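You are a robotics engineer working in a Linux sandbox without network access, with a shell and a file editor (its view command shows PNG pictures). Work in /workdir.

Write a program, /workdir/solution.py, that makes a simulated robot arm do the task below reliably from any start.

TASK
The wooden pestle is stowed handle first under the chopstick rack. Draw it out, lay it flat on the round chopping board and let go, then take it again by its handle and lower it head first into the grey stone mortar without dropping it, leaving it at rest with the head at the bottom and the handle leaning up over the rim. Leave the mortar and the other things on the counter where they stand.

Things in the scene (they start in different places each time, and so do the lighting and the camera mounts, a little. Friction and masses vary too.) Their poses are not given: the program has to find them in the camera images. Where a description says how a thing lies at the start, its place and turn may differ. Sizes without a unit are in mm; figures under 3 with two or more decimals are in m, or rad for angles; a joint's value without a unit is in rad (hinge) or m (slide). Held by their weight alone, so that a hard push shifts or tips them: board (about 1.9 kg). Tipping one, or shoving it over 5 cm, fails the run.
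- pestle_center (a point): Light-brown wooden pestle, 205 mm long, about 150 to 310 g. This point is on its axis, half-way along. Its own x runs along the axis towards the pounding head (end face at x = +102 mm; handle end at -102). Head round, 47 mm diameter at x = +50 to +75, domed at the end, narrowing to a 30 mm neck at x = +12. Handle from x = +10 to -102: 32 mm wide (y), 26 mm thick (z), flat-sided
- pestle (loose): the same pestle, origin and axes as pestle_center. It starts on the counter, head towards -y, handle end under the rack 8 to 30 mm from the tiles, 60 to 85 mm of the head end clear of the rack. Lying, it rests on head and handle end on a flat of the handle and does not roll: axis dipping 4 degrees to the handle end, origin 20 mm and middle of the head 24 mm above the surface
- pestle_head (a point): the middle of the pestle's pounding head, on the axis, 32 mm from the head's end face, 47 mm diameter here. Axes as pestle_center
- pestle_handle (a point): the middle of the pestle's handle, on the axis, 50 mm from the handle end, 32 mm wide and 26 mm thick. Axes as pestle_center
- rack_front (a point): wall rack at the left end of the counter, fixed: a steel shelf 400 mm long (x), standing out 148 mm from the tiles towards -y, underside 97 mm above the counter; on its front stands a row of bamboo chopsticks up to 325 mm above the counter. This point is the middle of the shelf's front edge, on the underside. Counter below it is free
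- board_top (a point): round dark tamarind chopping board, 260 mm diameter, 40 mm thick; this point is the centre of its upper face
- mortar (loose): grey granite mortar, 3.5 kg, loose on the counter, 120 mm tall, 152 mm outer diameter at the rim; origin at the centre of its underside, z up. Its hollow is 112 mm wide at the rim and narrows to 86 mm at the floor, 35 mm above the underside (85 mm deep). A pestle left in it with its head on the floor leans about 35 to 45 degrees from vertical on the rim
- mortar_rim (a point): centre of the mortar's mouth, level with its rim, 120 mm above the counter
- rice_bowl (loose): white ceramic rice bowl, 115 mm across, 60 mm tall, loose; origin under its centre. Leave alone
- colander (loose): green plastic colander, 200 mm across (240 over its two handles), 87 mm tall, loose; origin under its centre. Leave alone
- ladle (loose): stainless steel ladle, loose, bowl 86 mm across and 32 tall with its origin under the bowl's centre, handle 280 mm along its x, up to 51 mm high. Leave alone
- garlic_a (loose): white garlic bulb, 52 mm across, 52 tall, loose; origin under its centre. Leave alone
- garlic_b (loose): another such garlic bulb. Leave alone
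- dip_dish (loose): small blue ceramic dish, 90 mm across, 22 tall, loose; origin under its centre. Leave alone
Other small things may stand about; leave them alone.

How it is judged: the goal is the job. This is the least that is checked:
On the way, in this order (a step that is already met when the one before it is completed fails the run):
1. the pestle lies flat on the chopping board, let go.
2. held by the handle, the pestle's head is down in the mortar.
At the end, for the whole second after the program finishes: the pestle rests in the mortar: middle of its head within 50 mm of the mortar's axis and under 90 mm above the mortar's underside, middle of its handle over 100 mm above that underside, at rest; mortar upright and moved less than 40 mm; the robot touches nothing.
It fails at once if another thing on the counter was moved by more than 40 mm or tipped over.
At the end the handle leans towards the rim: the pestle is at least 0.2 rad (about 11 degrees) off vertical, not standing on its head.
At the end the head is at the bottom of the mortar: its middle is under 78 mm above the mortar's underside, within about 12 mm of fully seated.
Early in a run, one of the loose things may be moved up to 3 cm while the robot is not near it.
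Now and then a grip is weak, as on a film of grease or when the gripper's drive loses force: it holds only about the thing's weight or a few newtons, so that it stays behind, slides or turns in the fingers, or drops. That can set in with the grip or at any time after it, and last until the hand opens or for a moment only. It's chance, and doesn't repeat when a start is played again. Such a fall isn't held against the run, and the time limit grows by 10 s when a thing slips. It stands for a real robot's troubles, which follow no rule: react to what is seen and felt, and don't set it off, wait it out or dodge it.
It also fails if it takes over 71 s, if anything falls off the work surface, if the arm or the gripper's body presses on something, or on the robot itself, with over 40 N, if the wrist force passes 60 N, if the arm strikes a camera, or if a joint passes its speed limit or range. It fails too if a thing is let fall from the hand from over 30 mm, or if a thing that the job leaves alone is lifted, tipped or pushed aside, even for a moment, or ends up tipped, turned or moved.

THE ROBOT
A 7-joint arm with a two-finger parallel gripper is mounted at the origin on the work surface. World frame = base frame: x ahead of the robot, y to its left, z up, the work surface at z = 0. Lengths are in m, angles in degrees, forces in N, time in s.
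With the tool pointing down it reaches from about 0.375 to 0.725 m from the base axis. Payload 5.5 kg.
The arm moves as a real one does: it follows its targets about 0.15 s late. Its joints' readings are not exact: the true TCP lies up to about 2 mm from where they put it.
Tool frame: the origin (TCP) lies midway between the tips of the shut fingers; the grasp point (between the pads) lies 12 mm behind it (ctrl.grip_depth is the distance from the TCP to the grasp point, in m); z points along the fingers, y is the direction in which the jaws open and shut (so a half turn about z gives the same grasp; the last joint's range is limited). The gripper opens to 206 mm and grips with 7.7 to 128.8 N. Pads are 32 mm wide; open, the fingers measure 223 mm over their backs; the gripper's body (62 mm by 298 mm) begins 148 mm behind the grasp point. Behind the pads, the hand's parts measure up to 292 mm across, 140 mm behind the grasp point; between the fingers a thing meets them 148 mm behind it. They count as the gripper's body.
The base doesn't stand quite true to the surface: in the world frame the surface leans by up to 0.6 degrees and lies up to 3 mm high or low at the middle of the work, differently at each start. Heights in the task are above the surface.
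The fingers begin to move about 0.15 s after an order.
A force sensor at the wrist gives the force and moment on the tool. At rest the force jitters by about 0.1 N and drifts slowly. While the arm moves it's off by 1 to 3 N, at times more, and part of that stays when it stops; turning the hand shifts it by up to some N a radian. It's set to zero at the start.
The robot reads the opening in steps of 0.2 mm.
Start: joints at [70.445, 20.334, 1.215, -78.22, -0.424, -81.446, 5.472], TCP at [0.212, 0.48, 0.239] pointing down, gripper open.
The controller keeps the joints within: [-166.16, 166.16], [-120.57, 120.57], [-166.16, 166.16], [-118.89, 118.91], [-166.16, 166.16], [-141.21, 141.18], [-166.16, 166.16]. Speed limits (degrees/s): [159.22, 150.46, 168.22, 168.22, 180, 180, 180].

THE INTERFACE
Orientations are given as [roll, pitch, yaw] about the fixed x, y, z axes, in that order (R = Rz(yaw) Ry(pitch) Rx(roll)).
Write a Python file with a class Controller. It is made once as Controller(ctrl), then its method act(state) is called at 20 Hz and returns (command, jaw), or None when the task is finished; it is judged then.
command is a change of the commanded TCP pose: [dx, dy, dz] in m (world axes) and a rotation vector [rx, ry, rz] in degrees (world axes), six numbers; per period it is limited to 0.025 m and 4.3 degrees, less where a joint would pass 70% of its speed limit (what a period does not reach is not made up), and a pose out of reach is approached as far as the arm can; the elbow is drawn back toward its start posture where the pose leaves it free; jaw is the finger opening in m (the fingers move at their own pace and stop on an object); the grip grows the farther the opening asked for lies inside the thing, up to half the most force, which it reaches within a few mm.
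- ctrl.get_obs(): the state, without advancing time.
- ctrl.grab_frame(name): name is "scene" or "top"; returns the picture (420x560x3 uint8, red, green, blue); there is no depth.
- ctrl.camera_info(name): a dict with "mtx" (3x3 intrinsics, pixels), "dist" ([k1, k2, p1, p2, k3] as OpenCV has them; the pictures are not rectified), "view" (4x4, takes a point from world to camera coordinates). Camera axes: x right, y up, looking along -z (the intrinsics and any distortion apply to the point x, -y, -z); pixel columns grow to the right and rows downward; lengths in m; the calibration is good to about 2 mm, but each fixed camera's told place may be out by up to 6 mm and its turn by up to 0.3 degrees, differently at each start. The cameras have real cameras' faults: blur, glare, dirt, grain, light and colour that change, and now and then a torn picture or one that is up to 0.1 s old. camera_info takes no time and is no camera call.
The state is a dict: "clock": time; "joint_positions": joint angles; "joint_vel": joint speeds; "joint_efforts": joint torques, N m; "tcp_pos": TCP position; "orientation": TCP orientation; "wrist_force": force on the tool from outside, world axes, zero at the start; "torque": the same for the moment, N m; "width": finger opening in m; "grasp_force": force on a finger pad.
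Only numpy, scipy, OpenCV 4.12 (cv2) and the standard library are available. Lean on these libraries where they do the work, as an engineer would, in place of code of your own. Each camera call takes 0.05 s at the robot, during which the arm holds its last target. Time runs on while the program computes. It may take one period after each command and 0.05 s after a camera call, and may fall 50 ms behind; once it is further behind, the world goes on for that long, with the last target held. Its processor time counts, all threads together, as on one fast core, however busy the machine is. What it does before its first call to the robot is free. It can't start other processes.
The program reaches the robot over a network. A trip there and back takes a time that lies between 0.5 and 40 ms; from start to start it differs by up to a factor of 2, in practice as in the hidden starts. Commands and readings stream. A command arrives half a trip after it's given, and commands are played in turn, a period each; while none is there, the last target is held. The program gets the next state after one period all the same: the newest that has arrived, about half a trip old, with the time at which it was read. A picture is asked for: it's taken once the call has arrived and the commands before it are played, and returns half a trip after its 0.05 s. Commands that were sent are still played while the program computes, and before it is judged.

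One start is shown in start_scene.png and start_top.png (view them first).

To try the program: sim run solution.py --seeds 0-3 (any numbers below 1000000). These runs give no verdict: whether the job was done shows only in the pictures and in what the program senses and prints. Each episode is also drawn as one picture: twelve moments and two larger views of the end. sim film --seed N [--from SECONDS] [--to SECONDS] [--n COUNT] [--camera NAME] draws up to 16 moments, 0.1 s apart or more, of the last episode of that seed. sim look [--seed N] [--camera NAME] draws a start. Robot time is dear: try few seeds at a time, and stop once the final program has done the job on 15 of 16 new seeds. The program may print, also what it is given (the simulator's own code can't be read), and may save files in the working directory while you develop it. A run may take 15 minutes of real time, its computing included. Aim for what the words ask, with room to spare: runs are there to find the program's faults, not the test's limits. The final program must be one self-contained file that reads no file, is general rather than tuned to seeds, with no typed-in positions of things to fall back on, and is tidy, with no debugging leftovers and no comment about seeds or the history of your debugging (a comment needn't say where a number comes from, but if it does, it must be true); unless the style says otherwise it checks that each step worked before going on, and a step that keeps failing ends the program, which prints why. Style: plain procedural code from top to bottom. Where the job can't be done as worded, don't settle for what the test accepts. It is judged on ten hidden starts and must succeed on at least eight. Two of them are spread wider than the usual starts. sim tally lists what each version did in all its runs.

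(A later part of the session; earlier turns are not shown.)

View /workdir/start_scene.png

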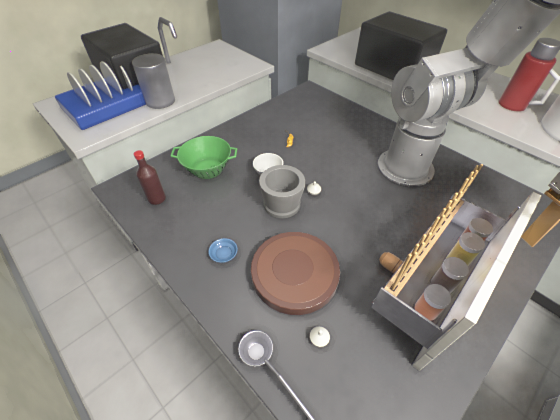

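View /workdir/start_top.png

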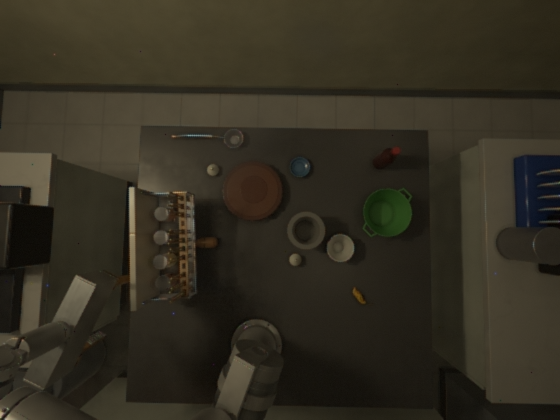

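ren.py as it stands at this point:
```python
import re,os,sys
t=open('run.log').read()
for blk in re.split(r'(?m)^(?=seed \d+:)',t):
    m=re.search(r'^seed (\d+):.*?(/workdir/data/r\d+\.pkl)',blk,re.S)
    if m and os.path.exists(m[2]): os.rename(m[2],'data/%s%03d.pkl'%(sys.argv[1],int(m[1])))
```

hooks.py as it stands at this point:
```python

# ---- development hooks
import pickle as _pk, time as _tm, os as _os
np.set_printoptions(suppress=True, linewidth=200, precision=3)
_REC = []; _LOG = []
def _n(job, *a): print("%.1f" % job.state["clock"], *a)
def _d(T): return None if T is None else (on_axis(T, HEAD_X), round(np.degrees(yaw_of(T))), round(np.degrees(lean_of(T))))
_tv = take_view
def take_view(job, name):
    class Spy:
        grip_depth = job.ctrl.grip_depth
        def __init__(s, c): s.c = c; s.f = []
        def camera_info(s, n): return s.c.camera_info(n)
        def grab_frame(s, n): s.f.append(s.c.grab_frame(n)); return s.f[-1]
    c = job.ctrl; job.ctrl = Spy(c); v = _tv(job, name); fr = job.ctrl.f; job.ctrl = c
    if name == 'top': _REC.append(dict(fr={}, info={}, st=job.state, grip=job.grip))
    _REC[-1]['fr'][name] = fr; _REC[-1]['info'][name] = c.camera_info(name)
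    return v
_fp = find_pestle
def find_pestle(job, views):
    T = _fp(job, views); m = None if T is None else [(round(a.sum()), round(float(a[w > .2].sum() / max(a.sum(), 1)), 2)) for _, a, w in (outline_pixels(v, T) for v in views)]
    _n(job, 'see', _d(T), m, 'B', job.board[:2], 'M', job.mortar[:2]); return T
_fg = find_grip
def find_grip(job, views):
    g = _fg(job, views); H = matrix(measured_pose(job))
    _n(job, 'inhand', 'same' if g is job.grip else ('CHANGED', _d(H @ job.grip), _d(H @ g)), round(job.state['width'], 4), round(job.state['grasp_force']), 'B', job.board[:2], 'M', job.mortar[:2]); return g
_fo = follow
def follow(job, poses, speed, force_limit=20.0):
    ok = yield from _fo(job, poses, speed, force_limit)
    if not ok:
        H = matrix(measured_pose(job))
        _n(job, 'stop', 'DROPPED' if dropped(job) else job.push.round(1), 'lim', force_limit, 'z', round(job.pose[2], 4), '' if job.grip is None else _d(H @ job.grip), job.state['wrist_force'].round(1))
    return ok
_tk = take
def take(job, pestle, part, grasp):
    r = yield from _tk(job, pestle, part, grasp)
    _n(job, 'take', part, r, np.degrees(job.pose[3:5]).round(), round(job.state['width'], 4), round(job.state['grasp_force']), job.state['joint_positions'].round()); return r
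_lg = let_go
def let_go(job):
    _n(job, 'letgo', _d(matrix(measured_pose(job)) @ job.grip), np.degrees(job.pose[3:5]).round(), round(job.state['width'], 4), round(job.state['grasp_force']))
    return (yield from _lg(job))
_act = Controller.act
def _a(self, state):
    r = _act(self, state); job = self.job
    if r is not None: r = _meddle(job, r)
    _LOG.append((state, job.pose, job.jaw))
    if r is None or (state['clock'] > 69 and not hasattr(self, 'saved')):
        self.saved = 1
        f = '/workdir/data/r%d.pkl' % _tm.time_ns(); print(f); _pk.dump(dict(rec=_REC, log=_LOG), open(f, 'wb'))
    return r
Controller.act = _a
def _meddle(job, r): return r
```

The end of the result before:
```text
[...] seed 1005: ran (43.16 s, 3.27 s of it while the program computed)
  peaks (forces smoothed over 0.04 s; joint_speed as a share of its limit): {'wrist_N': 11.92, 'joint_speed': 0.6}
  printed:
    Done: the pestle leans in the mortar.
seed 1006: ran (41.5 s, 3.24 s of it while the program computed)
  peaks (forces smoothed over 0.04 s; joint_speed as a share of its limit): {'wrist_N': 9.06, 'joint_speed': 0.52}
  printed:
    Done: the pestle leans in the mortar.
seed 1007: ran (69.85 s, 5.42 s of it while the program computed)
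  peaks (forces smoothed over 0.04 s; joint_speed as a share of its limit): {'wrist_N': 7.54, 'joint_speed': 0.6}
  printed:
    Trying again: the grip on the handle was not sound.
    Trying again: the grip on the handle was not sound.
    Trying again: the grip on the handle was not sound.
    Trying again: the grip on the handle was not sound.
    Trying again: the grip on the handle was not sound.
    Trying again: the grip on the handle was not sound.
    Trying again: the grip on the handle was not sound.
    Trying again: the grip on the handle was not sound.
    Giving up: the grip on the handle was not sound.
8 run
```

```bash
cd /workdir; grep "1007 drawn" fin.log; sim film --seed 1007 --from 0 --to 22 --n 16 --camera scene; cp $(grep "1007 drawn" fin.log | awk '{print $NF}') m2.png; cp $(ls -t pics/part_* | head -1) m1.png; cat solution.py hooks.py > dev.py; sed -i 's/^    r = _act(self, state); job = self.job/    r = _act(self, state) if state["clock"] < 22 else None; job = self.job/' dev.py; sim run dev.py --seeds 1007 | tee run.log | cut -c1-200; python3 ren.py h
```

View /workdir/m2.png

```text
seed 1007 drawn, picture: /workdir/pics/film_70_1007.png
picture: /workdir/pics/part_7_1007.png
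seed 1007: ran (23.53 s, 2.36 s of it while the program computed)
  peaks (forces smoothed over 0.04 s; joint_speed as a share of its limit): {'wrist_N': 6.73, 'joint_speed': 0.61}
  printed:
    0.0 see (array([0.495, 0.398, 0.025]), 97, 94) [(154, 1.0), (184, 0.97)] B [ 0.469 -0.031] M [ 0.64 -0.3 ]
    3.4 see (array([0.495, 0.398, 0.025]), 97, 94) [(154, 0.99), (185, 0.97)] B [ 0.485 -0.041] M [ 0.64 -0.3 ]
    11.8 take handle the grip on the handle was not sound [ 97. -24.] 0.068 0 [   6.   32.    5.  -92.   25.  -58. -100.]
    Trying again: the grip on the handle was not sound.
    13.4 see (array([0.508, 0.401, 0.025]), 91, 94) [(147, 0.87), (176, 0.98)] B [ 0.475 -0.044] M [ 0.64 -0.3 ]
    19.9 take handle the grip on the handle was not sound [ 91. -24.] 0.068 0 [  6.  29.   5. -95.  26. -54. -96.]
    Trying again: the grip on the handle was not sound.
    21.5 see (array([0.537, 0.4  , 0.025]), 80, 94) [(147, 0.85), (174, 0.97)] B [ 0.475 -0.044] M [ 0.64 -0.3 ]
    /workdir/data/r1799227896516265619.pkl
seed 1007 drawn, picture: /workdir/pics/film_71_1007.png
1 run
```

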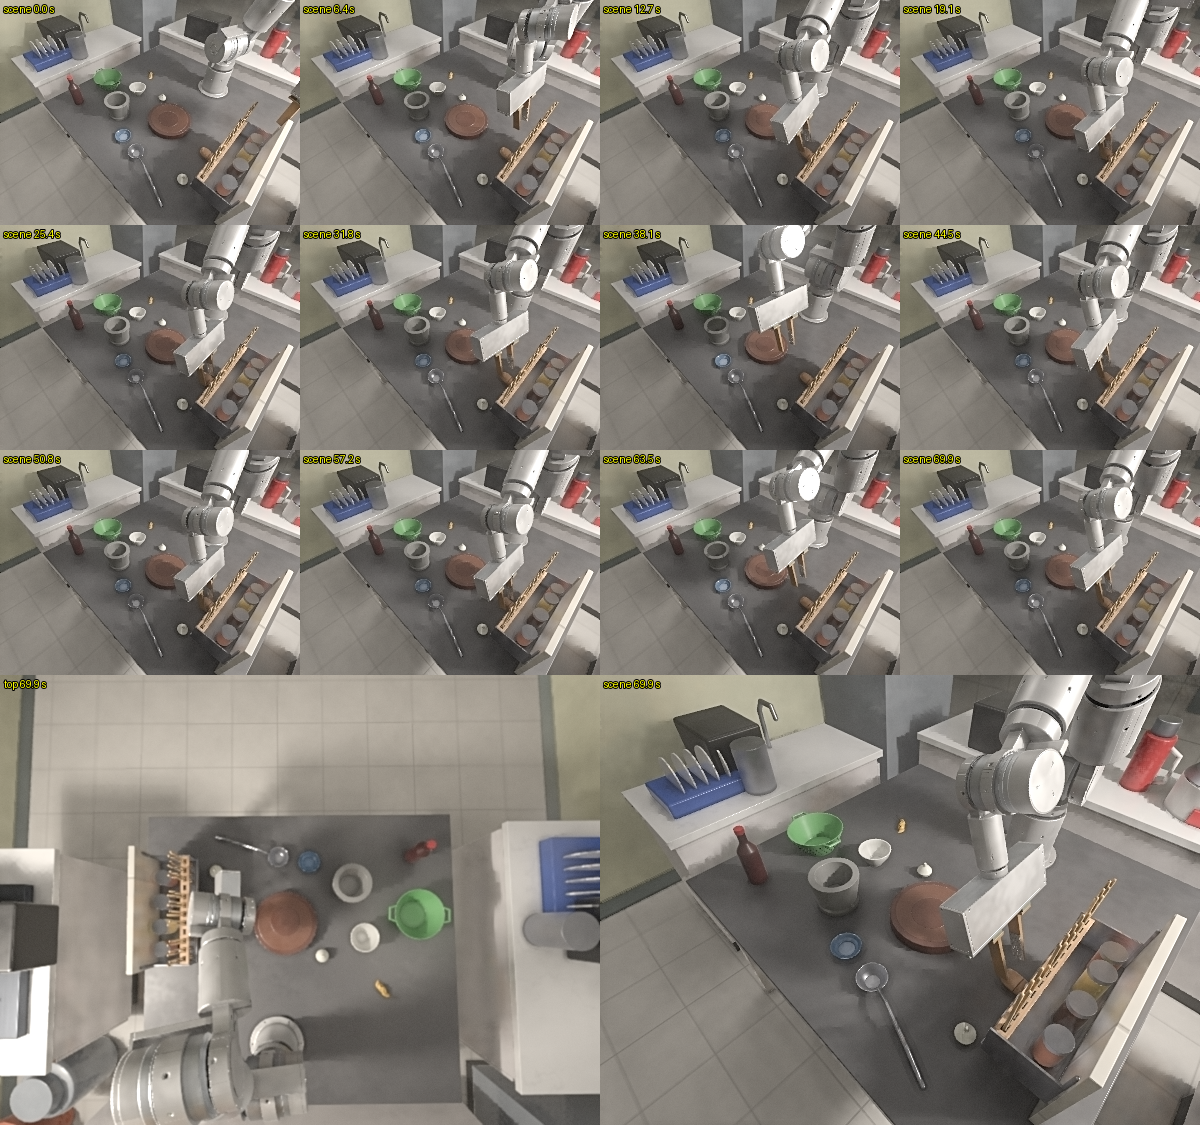

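```bash
cd /workdir && sed -n 1,560p solution.py
```

```bash
cd /workdir && sed -n 560,1100p solution.py
```

```bash
cd /workdir && cat hooks.py t3.py t6.py t5.py ren.py; ls data
```

```text
"""Draw the pestle from under the rack, lay it on the board, then lower it into the mortar.

Lengths are in m and angles in rad.
A hand pose is [x, y, z, yaw, tilt, roll] of the hand frame: origin at the grasp point,
z back along the fingers, y along the jaws' travel.
A pestle pose is a 4x4 matrix with x towards the head; job.grip is that pose in the hand frame.
Functions that move the arm are generators, yielding one command per period.
"""
from itertools import product
from types import SimpleNamespace

import cv2
import numpy as np
from scipy.interpolate import CubicSpline
from scipy.ndimage import map_coordinates
from scipy.optimize import minimize
from scipy.spatial.transform import Rotation

cv2.setNumThreads(1)

PERIOD = 0.05
UP = np.array([0.0, 0.0, 1.0])
CAMERAS = ("top", "scene")
PICTURE_SIZE = (560, 420)
CELL = 0.004                                  # side of a cell in the maps of the counter
MAP_LOW, MAP_SHAPE = (0.10, -0.66), (212, 300)

BOARD_RADIUS, BOARD_TOP = 0.130, 0.040
RIM_INNER, RIM_OUTER, RIM_TOP = 0.056, 0.076, 0.120
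SEATED_HEAD = 0.066                           # height of the head's middle on the mortar's floor
STRIP_HEIGHT, STRIP_SETBACK = 0.20, 0.018     # wooden strip that holds the chopsticks
SHELF_UNDERSIDE, RACK_TOP = 0.097, 0.335
OVER_RACK = RACK_TOP + 0.035                  # height at which the hand passes over everything
MORTAR_HOVER = 0.11                           # how far above its seat the pestle clears the rim

HEAD_X, BALANCE_X = 0.070, 0.022              # places on the pestle's axis
LYING_HEIGHT, LYING_PITCH = 0.020, np.radians(-4)
PESTLE_X = np.array([-0.100, -0.075, -0.05, -0.03, -0.01, 0.012, 0.03, 0.05, 0.075])
PESTLE_R = np.array([0.013] * 5 + [0.015, 0.019, 0.0235, 0.0235])

SHOULDER_HEIGHT, UPPER_ARM, FOREARM, HAND_LENGTH = 0.333, 0.458, 0.365, 0.458
SIDE_STEPS = (0.100, -0.083, -0.064)          # sideways offsets at shoulder, elbow and wrist
TOOL_TO_HAND = np.diag([1.0, -1.0, -1.0])
POSE_SCALE = np.array([1, 1, 1, 0.2, 0.35, 0.5])   # makes turns comparable with distances
HAND_YAWS = np.radians(np.arange(-200, 200, 5))
EMPTY_WIDTH = 0.018
JAW_WIDTHS = {"head": (0.082, 0.040, 0.053),  # open, then the least and the most for a sound grip
              "handle": (0.068, 0.023, 0.037)}


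class Failure(Exception):
    """A step keeps failing; the message says why."""


# ---------------------------------------------------------------- geometry

def wrap(angle):
    return (angle + np.pi) % (2 * np.pi) - np.pi


def heading(yaw):
    return np.array([np.cos(yaw), np.sin(yaw), 0.0])


def frame(point, yaw=0.0, pitch=0.0):
    """Pose whose x axis has the given yaw and dips by pitch."""
    cy, sy, cp, sp = np.cos(yaw), np.sin(yaw), np.cos(pitch), np.sin(pitch)
    return np.array([[cy * cp, -sy, cy * sp, point[0]],
                     [sy * cp, cy, sy * sp, point[1]],
                     [-sp, 0, cp, point[2]],
                     [0, 0, 0, 1]])


def pestle_at(head, yaw, pitch):
    return frame(head, yaw, pitch) @ frame((-HEAD_X, 0, 0))


def place(T, points):
    return points @ T[:3, :3].T + T[:3, 3]


def on_axis(pestle, x):
    return np.multiply.outer(x, pestle[:3, 0]) + pestle[:3, 3]


def yaw_of(T):
    return np.arctan2(T[1, 0], T[0, 0])


def lean_of(pestle):
    """Angle from standing on its head."""
    return np.arccos(np.clip(-pestle[2, 0], -1, 1))


def top_of(pestle):
    return (on_axis(pestle, PESTLE_X)[:, 2] + PESTLE_R).max()


def off_centre(points, centre):
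    return np.linalg.norm((points - centre)[..., :2], axis=-1)


def turns(poses):
    return Rotation.from_euler("ZYX", poses[..., 3:]).as_matrix()


def matrix(pose):
    T = frame(pose[:3])
    T[:3, :3] = turns(pose)
    return T


def moved(poses, offset):
    return poses + np.concatenate([offset, np.zeros_like(offset)], axis=-1)


def backed(poses, distance):
    return moved(poses, distance * turns(poses)[..., 2])


def at_height(pose, z):
    return moved(pose, (z - pose[2]) * UP)


def box(xs, ys, zs):
    return np.array(list(product(xs, ys, zs)))


def circle(radius, z, n=32):
    a = np.arange(n) * 2 * np.pi / n
    return np.c_[radius * np.cos(a), radius * np.sin(a), np.full(n, z)]


def ball(radius):
    return radius * np.vstack([circle(np.cos(a), np.sin(a), 10) for a in np.linspace(-1.3, 1.3, 5)])


# Solids are convex, and are given by their corner points.
HEAD_SOLID = np.vstack([circle(r, x, 12)[:, [2, 0, 1]] for x, r in (
    (0.012, 0.014), (0.050, 0.023), (0.075, 0.023), (0.092, 0.0165), (0.102, 0.006))])
HANDLE_SOLID = box((-0.102, 0.012), (-0.0155, 0.0155), (-0.0125, 0.0125))
BOARD_SOLID = np.vstack([circle(BOARD_RADIUS, 0), circle(BOARD_RADIUS, BOARD_TOP)])
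MORTAR_SOLID = np.vstack([circle(0.065, 0), circle(RIM_OUTER, RIM_TOP)])
RACK_SOLIDS = (box((-0.205, 0.205), (-0.002, 0.15), (SHELF_UNDERSIDE, 0.21)),
               box((-0.205, 0.205), (0.004, 0.04), (0.2, RACK_TOP)),
               box((-0.22, 0.22), (0.145, 0.175), (0, RACK_TOP)))
HAND_POINTS = np.vstack([box((-0.016, 0.016), (-0.048, 0.048), (-0.012, 0.04, 0.09)),
                         box((-0.031, 0.031), np.linspace(-0.149, 0.149, 7), (0.14, 0.2, 0.26)),
                         box((-0.04, 0.04), (-0.04, 0.04), (0.32,)),
                         box((-0.08, 0.08), (-0.08, 0.08), (0.4,))])


def pestle_solids(pestle):
    return [place(pestle, HEAD_SOLID), place(pestle, HANDLE_SOLID)]


def rack_solids(job):
    return [place(job.rack, solid) for solid in RACK_SOLIDS]


def robot_solids(job):
    """Generous outlines of the arm, hand and fingers where they are now."""
    q = np.radians(job.state["joint_positions"])
    T, knots = frame(SHOULDER_HEIGHT * UP), []
    for twist, bend, side, length in zip(q[0:6:2], q[1:6:2] * (1, -1, -1), SIDE_STEPS,
                                         (UPPER_ARM, FOREARM, 0.12)):
        T = T @ frame((0, 0, 0), twist, bend)
        knots += [T[:3, 3], place(T, np.array([0, side, 0]))]
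        T = T @ frame((0, side, length))
    knots.append(T[:3, 3])
    solids = [np.vstack([ball(0.095) + a, ball(0.095) + b]) for a, b in zip(knots, knots[1:])]
    half = job.state["width"] / 2
    parts = [box((-0.038, 0.038), (-0.155, 0.155), (0.135, 0.26)),
             box((-0.045, 0.045), (-0.045, 0.045), (0.26, 0.4))]
    for side in (-1, 1):
        parts.append(box((-0.022, 0.022), (side * (half - 0.005), side * (half + 0.016)), (-0.018, 0.14)))
    hand = matrix(measured_pose(job))
    return solids + [place(hand, part) for part in parts]


def support_height(job, points):
    """Height of the counter, board or mortar rim under each point."""
    on_rim = abs(off_centre(points, job.mortar) - (RIM_INNER + RIM_OUTER) / 2) < 0.012
    return np.maximum(BOARD_TOP * (off_centre(points, job.board) < BOARD_RADIUS), RIM_TOP * on_rim)


def resting_pestle(job, x, y, yaw):
    """The pestle with its head above (x, y), settled on whatever is under it."""
    below = np.outer(PESTLE_X - HEAD_X, heading(yaw)) + (x, y, 0)
    heights = support_height(job, below) + PESTLE_R
    slopes = np.linspace(-0.6, 0.6, 121)
    balance = (heights - np.outer(slopes, PESTLE_X - BALANCE_X)).max(axis=1)
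    k = np.argmin(balance)
    return pestle_at((x, y, balance[k] + slopes[k] * (HEAD_X - BALANCE_X)), yaw, -np.arctan(slopes[k]))


# ---------------------------------------------------------------- pictures

def project(view, points):
    q = points @ view.P[:, :3].T + view.P[:, 3]
    return q[..., :2] / np.maximum(q[..., 2:], 0.05)


def from_above(view, image, z):
    """Map of the level plane at height z: rows run along x, columns along y."""
    H = view.P @ np.array([[0, CELL, MAP_LOW[0]], [CELL, 0, MAP_LOW[1]], [0, 0, z], [0, 0, 1]])
    return cv2.warpPerspective(image, H, MAP_SHAPE[::-1], flags=cv2.INTER_LINEAR | cv2.WARP_INVERSE_MAP)


def map_points():
    return np.dstack([*(np.indices(MAP_SHAPE) * CELL), np.zeros(MAP_SHAPE)]) + (*MAP_LOW, 0)


def peak(score, cell=CELL):
    i, j = np.unravel_index(np.argmax(score), score.shape)
    return np.array([MAP_LOW[0] + i * cell, MAP_LOW[1] + j * cell, 0.0]), float(score[i, j])


def kernel_axes(half, yaw=0.0, cell=CELL):
    """Distances along and across the direction yaw, over a square kernel."""
    u = np.arange(-round(half / cell), round(half / cell) + 1) * cell
    x, y = np.meshgrid(u, u, indexing="ij")
    return x * np.cos(yaw) + y * np.sin(yaw), y * np.cos(yaw) - x * np.sin(yaw)


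def correlate(image, kernel):
    return cv2.filter2D(image, -1, kernel.astype(np.float32), borderType=cv2.BORDER_CONSTANT)


def window_round(view, points, margin):
    uv = project(view, points)
    low = np.clip(uv.min(axis=0) - margin, 0, np.subtract(PICTURE_SIZE, 1)).astype(int)
    high = np.clip(uv.max(axis=0) + margin, low + 1, PICTURE_SIZE).astype(int)
    return np.s_[low[1]:high[1], low[0]:high[0]]


def silhouette(view, solids, window=np.s_[0:PICTURE_SIZE[1], 0:PICTURE_SIZE[0]], fine=1):
    """Share of each pixel of the window that the solids cover."""
    rows, columns = window
    size = (columns.stop - columns.start, rows.stop - rows.start)
    canvas = np.zeros((size[1] * fine, size[0] * fine), np.uint8)
    for solid in solids:
        uv = (project(view, solid) - (columns.start, rows.start) + 0.5) * fine - 0.5
        cv2.fillConvexPoly(canvas, cv2.convexHull(np.round(uv * 8).astype(np.int32)), 255, shift=3)
    return cv2.resize(canvas, size, interpolation=cv2.INTER_AREA).astype(np.float32) / 255


def climb(score, start, steps):
    """Local maximum of score near start."""
    simplex = np.vstack([np.zeros(len(steps)), np.eye(len(steps))])
    best = minimize(lambda u: -score(start + u * steps), simplex[0], method="Nelder-Mead",
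                    options=dict(initial_simplex=simplex, xatol=0.07, fatol=np.inf, maxfev=40 * len(steps)))
    return start + best.x * steps


def take_view(job, name):
    """Average of enough pictures to tame the grain, scaled so that the counter is (1, 1, 1)."""
    info = job.ctrl.camera_info(name)
    P = info["mtx"] @ np.diag([1.0, -1.0, -1.0]) @ info["view"][:3] @ frame(-job.camera_shift[name])
    view = SimpleNamespace(name=name, P=P)
    u, v = project(view, box(np.linspace(0.25, 0.8, 30), np.linspace(-0.5, 0.15, 30), (0,))).T.astype(int)
    counter = np.clip(v, 0, PICTURE_SIZE[1] - 1), np.clip(u, 0, PICTURE_SIZE[0] - 1)
    pictures = [job.ctrl.grab_frame(name) for _ in range(3)]
    samples = [p[counter] / np.maximum(np.median(p[counter], axis=0), 1) for p in pictures]
    grain = np.median(np.std([s[:, 0] - s[:, 2] for s in samples], axis=0, ddof=1))
    pictures += [job.ctrl.grab_frame(name) for _ in range(min(int((grain / 0.04) ** 2), 5))]
    rgb = np.mean(pictures, axis=0, dtype=np.float32)
    if np.any(info["dist"]):
        rgb = cv2.undistort(rgb, info["mtx"], info["dist"])
    view.blown = rgb[..., 1] > 245
    view.rgb = rgb / np.maximum(np.median(rgb[counter], axis=0), 1)
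    view.warm = view.rgb[..., 0] - view.rgb[..., 2]
    view.yellow = view.rgb[..., 1] - view.rgb[..., 2]
    view.seen = 1 - silhouette(view, robot_solids(job))
    return view


# ---------------------------------------------------------------- finding things

def find_rack(top):
    """Pose of the middle of the shelf's front edge, from the long wooden strip above it."""
    wood = from_above(top, np.clip(top.yellow, 0, 0.5) * top.seen, STRIP_HEIGHT)
    wood[map_points()[..., 1] < 0] = 0

    def best_strip(yaw):
        along, across = kernel_axes(0.2, yaw)
        ridge = sum(k * np.exp(-(across / 0.011 + shift) ** 2) for k, shift in ((1, 0), (-0.7, 2), (-0.3, -2)))
        ridge *= abs(along) < 0.195
        return *peak(correlate(wood, ridge / abs(ridge).sum())), yaw

    yaw = max(map(best_strip, np.radians(np.arange(-60, 61, 4))), key=lambda s: s[1])[2]
    point, score, yaw = max(map(best_strip, yaw + np.radians([-2.6, -1.3, 0, 1.3, 2.6])), key=lambda s: s[1])
    return frame(point - STRIP_SETBACK * heading(yaw + np.pi / 2), yaw) if score > 0.02 else None


def find_board(view, guess=None, in_front=()):
    """Centre of the board's underside, from the outline of the big red-brown disc."""
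    red = view.rgb[..., 0] - view.rgb[..., 1]
    if guess is None:
        r = np.hypot(*kernel_axes(0.16))
        disc, ring = r < BOARD_RADIUS, (r > BOARD_RADIUS) & (r < 0.16)
        from_top = from_above(view, np.clip(red, 0, 0.4) * view.seen, BOARD_TOP)
        guess, _ = peak(correlate(from_top, disc / disc.sum() - 0.5 * ring / ring.sum()))
    window = window_round(view, BOARD_SOLID + guess, 14)
    red = cv2.GaussianBlur(red[window], (0, 0), 0.8) / (view.rgb[window][..., 0] + 0.3)
    inside = silhouette(view, [BOARD_SOLID + guess], window) > 0
    seen = view.seen[window] * (1 - silhouette(view, in_front, window))
    if seen[inside].mean() < 0.5:
        return None
    level = np.median(red[inside & (seen > 0)])
    if level < 0.03:
        return None
    votes = (np.clip(red / level, 0, 0.8) - 0.4) * seen
    xy = climb(lambda p: (silhouette(view, [BOARD_SOLID + (*p, 0)], window, 3) * votes).sum(),
               guess[:2], np.full(2, 0.006))
    return np.r_[xy, 0.0]


def find_mortar(views, guess=None):
    """Centre of the mortar's underside, from the two edges of its light rim."""
    x, y = kernel_axes(0.088)
    r = np.hypot(x, y) + 1e-9
    inner, outer = (np.exp(-((r - radius) / 0.003) ** 2) for radius in (RIM_INNER, RIM_OUTER))
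    edges = inner / inner.sum() - outer / outer.sum()
    score = np.zeros(MAP_SHAPE)
    for view in views:
        grey = cv2.GaussianBlur(from_above(view, np.log(view.rgb.min(axis=2) + 0.2), RIM_TOP), (0, 0), 0.8)
        gx, gy = cv2.Sobel(grey, -1, 0, 1) / 8, cv2.Sobel(grey, -1, 1, 0) / 8
        weight = from_above(view, view.seen, RIM_TOP) / (np.hypot(gx, gy) + 0.02)
        score += correlate(gx * weight, edges * x / r) + correlate(gy * weight, edges * y / r)
    if guess is not None:
        score[off_centre(map_points(), guess) > 0.06] = 0
    point, best = peak(cv2.GaussianBlur(score, (0, 0), 0.6))
    return point if best > 1.0 else None


def board_pixels(job, view, growth):
    return silhouette(view, [BOARD_SOLID * (growth, growth, 1) + job.board]) > 0


def without_glare(job, view, colour, board_level):
    """The colour less the board's share and less broad casts, which come and go with glare."""
    board = board_pixels(job, view, 1.0)
    unsure = (view.seen == 0) | (board_pixels(job, view, 1.08) & ~board_pixels(job, view, 0.92))
    rest = cv2.GaussianBlur(colour, (0, 0), 1.0) - board_level * board
    levels = np.clip(rest * 200 + 128.5, 0, 255).astype(np.uint8)
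    rough = cv2.medianBlur(np.where(unsure, np.uint8(128), levels), 51)
    cast = (cv2.medianBlur(np.where(unsure, rough, levels), 51).astype(np.float32) - 128) / 200
    return colour - board_level * board - cast


def remember_empty_scene(job, view):
    """Keep the first view's colours, leaving out the robot, the board and the place of the pestle."""
    board = board_pixels(job, view, 0.92) & (view.seen > 0)
    board_warm, board_yellow = np.median(view.warm[board]), np.median(view.yellow[board])
    by_rack = silhouette(view, [place(job.rack, box((-0.25, 0.25), (-0.14, 0.1), (0, 0.05)))]) > 0
    kept = ~by_rack & ~board_pixels(job, view, 1.08) & (view.seen > 0)
    warm = cv2.GaussianBlur(without_glare(job, view, view.warm, board_warm), (0, 0), 1.0)
    job.empty_scene[view.name] = SimpleNamespace(
        warm=np.maximum(warm, 0) * kept, board_warm=board_warm, board_yellow=board_yellow)


def mark_wood(job, view):
    """Set view.wood: how much more wood-coloured each pixel is than the scene without the pestle.
    The board is as warm in colour as the pestle in shadow, but much less yellow. Overexposed pixels
    have lost their colour: they count as wood on the dark board, and as unseen elsewhere."""
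    empty, on_board = job.empty_scene[view.name], board_pixels(job, view, 1.04)
    wood = np.where(on_board,
                    2 * without_glare(job, view, view.yellow, empty.board_yellow),
                    without_glare(job, view, view.warm, empty.board_warm) - empty.warm)
    view.wood = np.clip(wood / max(empty.board_warm, 0.2), -0.4, 2.0).astype(np.float32)
    view.wood[view.blown & on_board] = 1.5
    view.seen[view.blown & ~on_board] = 0


def find_clutter(job, top):
    """Map that is near 1 on and close to the small things on the counter, which are lighter than it."""
    light = cv2.GaussianBlur(from_above(top, top.rgb.max(axis=2), 0.04), (0, 0), 1.0)
    counter = cv2.medianBlur(np.clip(light * 80, 0, 255).astype(np.uint8), 45) / 80
    known = (top.wood > 0.3) | board_pixels(job, top, 1.08) | ((top.seen == 0) & ~top.blown)
    known = cv2.dilate(from_above(top, known.astype(np.float32), 0.04), np.ones((3, 3)))
    things = ((light > 1.27 * counter) & (known == 0)).astype(np.float32)
    return cv2.GaussianBlur(cv2.dilate(things, np.ones((3, 3))), (0, 0), 1.5)


def outline_pixels(view, pestle):
    """Round the pestle: how much of each pixel it covers, how much of that is in sight, and the wood."""
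    solids = pestle_solids(pestle)
    window = window_round(view, np.vstack(solids), 2)
    cover = silhouette(view, solids, window, 4)
    return cover, cover * view.seen[window], view.wood[window]


def explained(views, pestle):
    """How much of the wood colour a pestle at this pose accounts for (a matched filter)."""
    total = 0.0
    for view in views:
        cover, in_sight, wood = outline_pixels(view, pestle)
        total += max((in_sight * wood).sum(), 0) ** 2 / ((in_sight * cover).sum() + 5)
    return total


def convincing(views, pestle):
    """Enough of the outline is in sight and wood-coloured, and neither camera contradicts it."""
    pixels = [outline_pixels(view, pestle) for view in views]
    area = np.array([in_sight.sum() for _, in_sight, _ in pixels])
    filled = np.array([in_sight[wood > 0.2].sum() for _, in_sight, wood in pixels])
    return area.sum() > 90 and filled.sum() > 0.7 * area.sum() and (filled > 0.45 * area - 25).all()


def best_fit(views, model, starts, steps, tries=1):
    """Refine the most promising starting parameters of model; return the best pose."""
    def score(p):
        return explained(views, model(*p))

    promising = sorted(starts, key=score)[-tries:]
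    return model(*max((climb(score, np.array(start), np.array(steps)) for start in promising), key=score))


def find_pestle(job, views):
    """Pose of the pestle lying anywhere or standing in the mortar; None if it is not seen well."""
    on_board = off_centre(map_points(), job.board) < BOARD_RADIUS
    votes = np.zeros(MAP_SHAPE, np.float32)
    for view in views:
        mouth = silhouette(view, [circle(RIM_INNER, RIM_TOP) + job.mortar])
        wall = silhouette(view, [MORTAR_SOLID + job.mortar]) - mouth
        view.seen = view.seen * (1 - wall)
        vote = (np.clip(view.wood, 0, 1) - 0.45) * view.seen
        votes += np.where(on_board, from_above(view, vote, BOARD_TOP + LYING_HEIGHT),
                          from_above(view, vote, LYING_HEIGHT))
    votes = cv2.blur(votes, (2, 2))[::2, ::2].copy()
    peaks = []
    for yaw in np.radians(np.arange(0, 360, 10)):
        along, across = kernel_axes(0.11, yaw, 2 * CELL)
        radius = np.interp(along, [*PESTLE_X, 0.102], [*np.maximum(PESTLE_R, 0.016), 0.01], left=-1, right=-1)
        point, score = peak(correlate(votes, np.clip((radius - abs(across)) / (2 * CELL) + 0.5, 0, 1)), 2 * CELL)
        peaks.append((score, *(point + HEAD_X * heading(yaw))[:2], yaw))
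    peaks.sort(reverse=True)

    def lying(x, y, yaw):
        return resting_pestle(job, x, y, yaw)

    def standing(dx, dy, yaw, lean):
        head = job.mortar + (*np.clip([dx, dy], -0.025, 0.025), SEATED_HEAD)
        return pestle_at(head, yaw, np.pi / 2 - np.clip(lean, 0, np.radians(55)))

    one_way = [p[1:] for p in peaks if np.cos(p[3] - peaks[0][3]) > 0][:5]
    other_way = [p[1:] for p in peaks if np.cos(p[3] - peaks[0][3]) <= 0][:5]
    leaning = [(*(0.01 * heading(yaw)[:2]), yaw, np.radians(40)) for yaw in np.radians(np.arange(0, 360, 15))]
    fits = [best_fit(views, lying, starts, (0.005, 0.005, 0.1)) for starts in (one_way, other_way)]
    fits.append(best_fit(views, standing, leaning, (0.006, 0.006, 0.12, 0.1)))
    return max((fit for fit in fits if convincing(views, fit)), key=lambda fit: explained(views, fit), default=None)


def find_grip(job, views):
    """The pestle's pose in the hand, which differs from job.grip if it has slid or turned."""
    hand = matrix(measured_pose(job))
    expected = hand @ job.grip

    def miscalibrated(dx, dy, dz, skew):
        turned = hand @ frame((0, 0, 0), np.clip(skew, -0.12, 0.12)) @ job.grip
        return frame(np.clip([dx, dy, dz], -0.012, 0.012)) @ turned

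    def slipped(swing, slide, aside, sag, skew):
        offset = (slide, *np.clip([aside, sag], -0.012, 0.012))
        return hand @ frame((0, 0, 0), np.clip(skew, -0.12, 0.12), swing) @ job.grip @ frame(offset)

    stayed = best_fit(views, miscalibrated, [(0, 0, 0, 0)], (0.004, 0.004, 0.004, 0.04))
    starts = [(swing, slide, 0, 0, 0) for swing in np.radians(np.arange(-96, 97, 8))
              for slide in np.linspace(-0.045, 0.045, 7)]
    seen = best_fit(views, slipped, starts, (0.1, 0.008, 0.003, 0.004, 0.04), tries=3)
    shift = np.linalg.norm(on_axis(seen, PESTLE_X) - on_axis(expected, PESTLE_X), axis=1).max()
    clearly_better = explained(views, seen) > 1.06 * explained(views, stayed)
    if shift > 0.02 and clearly_better and convincing(views, seen):
        return np.linalg.inv(hand) @ seen
    return job.grip


def survey(job):
    """Find rack, board and mortar, make the two cameras agree, and return the pestle's pose."""
    for _ in range(3):
        job.camera_shift = {name: np.zeros(3) for name in CAMERAS}
        views = top, scene = [take_view(job, name) for name in CAMERAS]
        job.rack = find_rack(top)
        if job.rack is None:
            missing = "rack"
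            continue
        for view in views:
            view.seen *= 1 - silhouette(view, rack_solids(job))
        by_top = find_board(top)
        if by_top is None:
            missing = "board"
            continue
        by_scene = find_board(scene, by_top)
        if by_scene is None or off_centre(by_scene, by_top) > 0.03:
            by_scene = by_top
        job.board = 0.6 * by_top + 0.4 * by_scene
        job.rack[:3, 3] += job.board - by_top
        for view, centre in zip(views, (by_top, by_scene)):
            job.camera_shift[view.name] = job.board - centre
            view.P = view.P @ frame(centre - job.board)
        job.mortar = find_mortar(views)
        if job.mortar is None:
            missing = "mortar"
            continue
        for view in views:
            remember_empty_scene(job, view)
            mark_wood(job, view)
        pestle = find_pestle(job, views)
        if pestle is not None:
            return pestle
        missing = "pestle"
    raise Failure(f"the {missing} was not found in the pictures")


def look(job):
    """Take fresh views, and follow the board and the mortar in case they have been moved."""
    views = [take_view(job, name) for name in CAMERAS]
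    for view in views:
        view.seen *= 1 - silhouette(view, rack_solids(job))
    held = [] if job.grip is None else pestle_solids(matrix(measured_pose(job)) @ job.grip)
    centres = [find_board(view, job.board, held) for view in views]
    centres = [centre for centre in centres if centre is not None]
    if centres and min(off_centre(centre, job.board) for centre in centres) > 0.008:
        job.board = np.mean(centres, axis=0)
    mortar = find_mortar(views, job.mortar)
    if mortar is not None:
        job.mortar = mortar
    for view in views:
        mark_wood(job, view)
    if job.grip is None:
        job.clutter = find_clutter(job, views[0])
    return views


# ---------------------------------------------------------------- planning

def arm_joints(poses):
    """Rough joint angles with the elbow upright (joint 3 left out), and the shoulder-wrist span."""
    R = turns(poses)
    wrist = poses[:, :3] + HAND_LENGTH * R[:, :, 2]
    side = sum(SIDE_STEPS)
    out = np.sqrt(np.maximum(wrist[:, 0] ** 2 + wrist[:, 1] ** 2 - side ** 2, 1e-4))
    rise = wrist[:, 2] - SHOULDER_HEIGHT
    span = np.hypot(out, rise)
    base = np.arctan2(wrist[:, 1], wrist[:, 0]) - np.arctan2(side, out)
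    elbow = np.arccos(np.clip((span ** 2 - UPPER_ARM ** 2 - FOREARM ** 2) / (2 * UPPER_ARM * FOREARM), -1, 1))
    shoulder = np.arctan2(out, rise) - np.arctan2(FOREARM * np.sin(elbow), UPPER_ARM + FOREARM * np.cos(elbow))
    forearm = Rotation.from_euler("ZY", np.c_[base, shoulder + elbow]).as_matrix()
    M = forearm.transpose(0, 2, 1) @ R @ TOOL_TO_HAND
    twist, bend = np.arctan2(M[:, 1, 2], M[:, 0, 2]), np.arccos(np.clip(M[:, 2, 2], -1, 1))
    rough = base - poses[:, 3]
    last = rough + wrap(np.arctan2(-M[:, 2, 1], M[:, 2, 0]) - rough)
    return np.c_[base, shoulder, elbow, twist, bend, last], span


def box_distance(points, low, high):
    d = np.maximum(np.subtract(low, points), points - high)
    return np.linalg.norm(np.maximum(d, 0), axis=-1) + np.minimum(d.max(axis=-1), 0)
```

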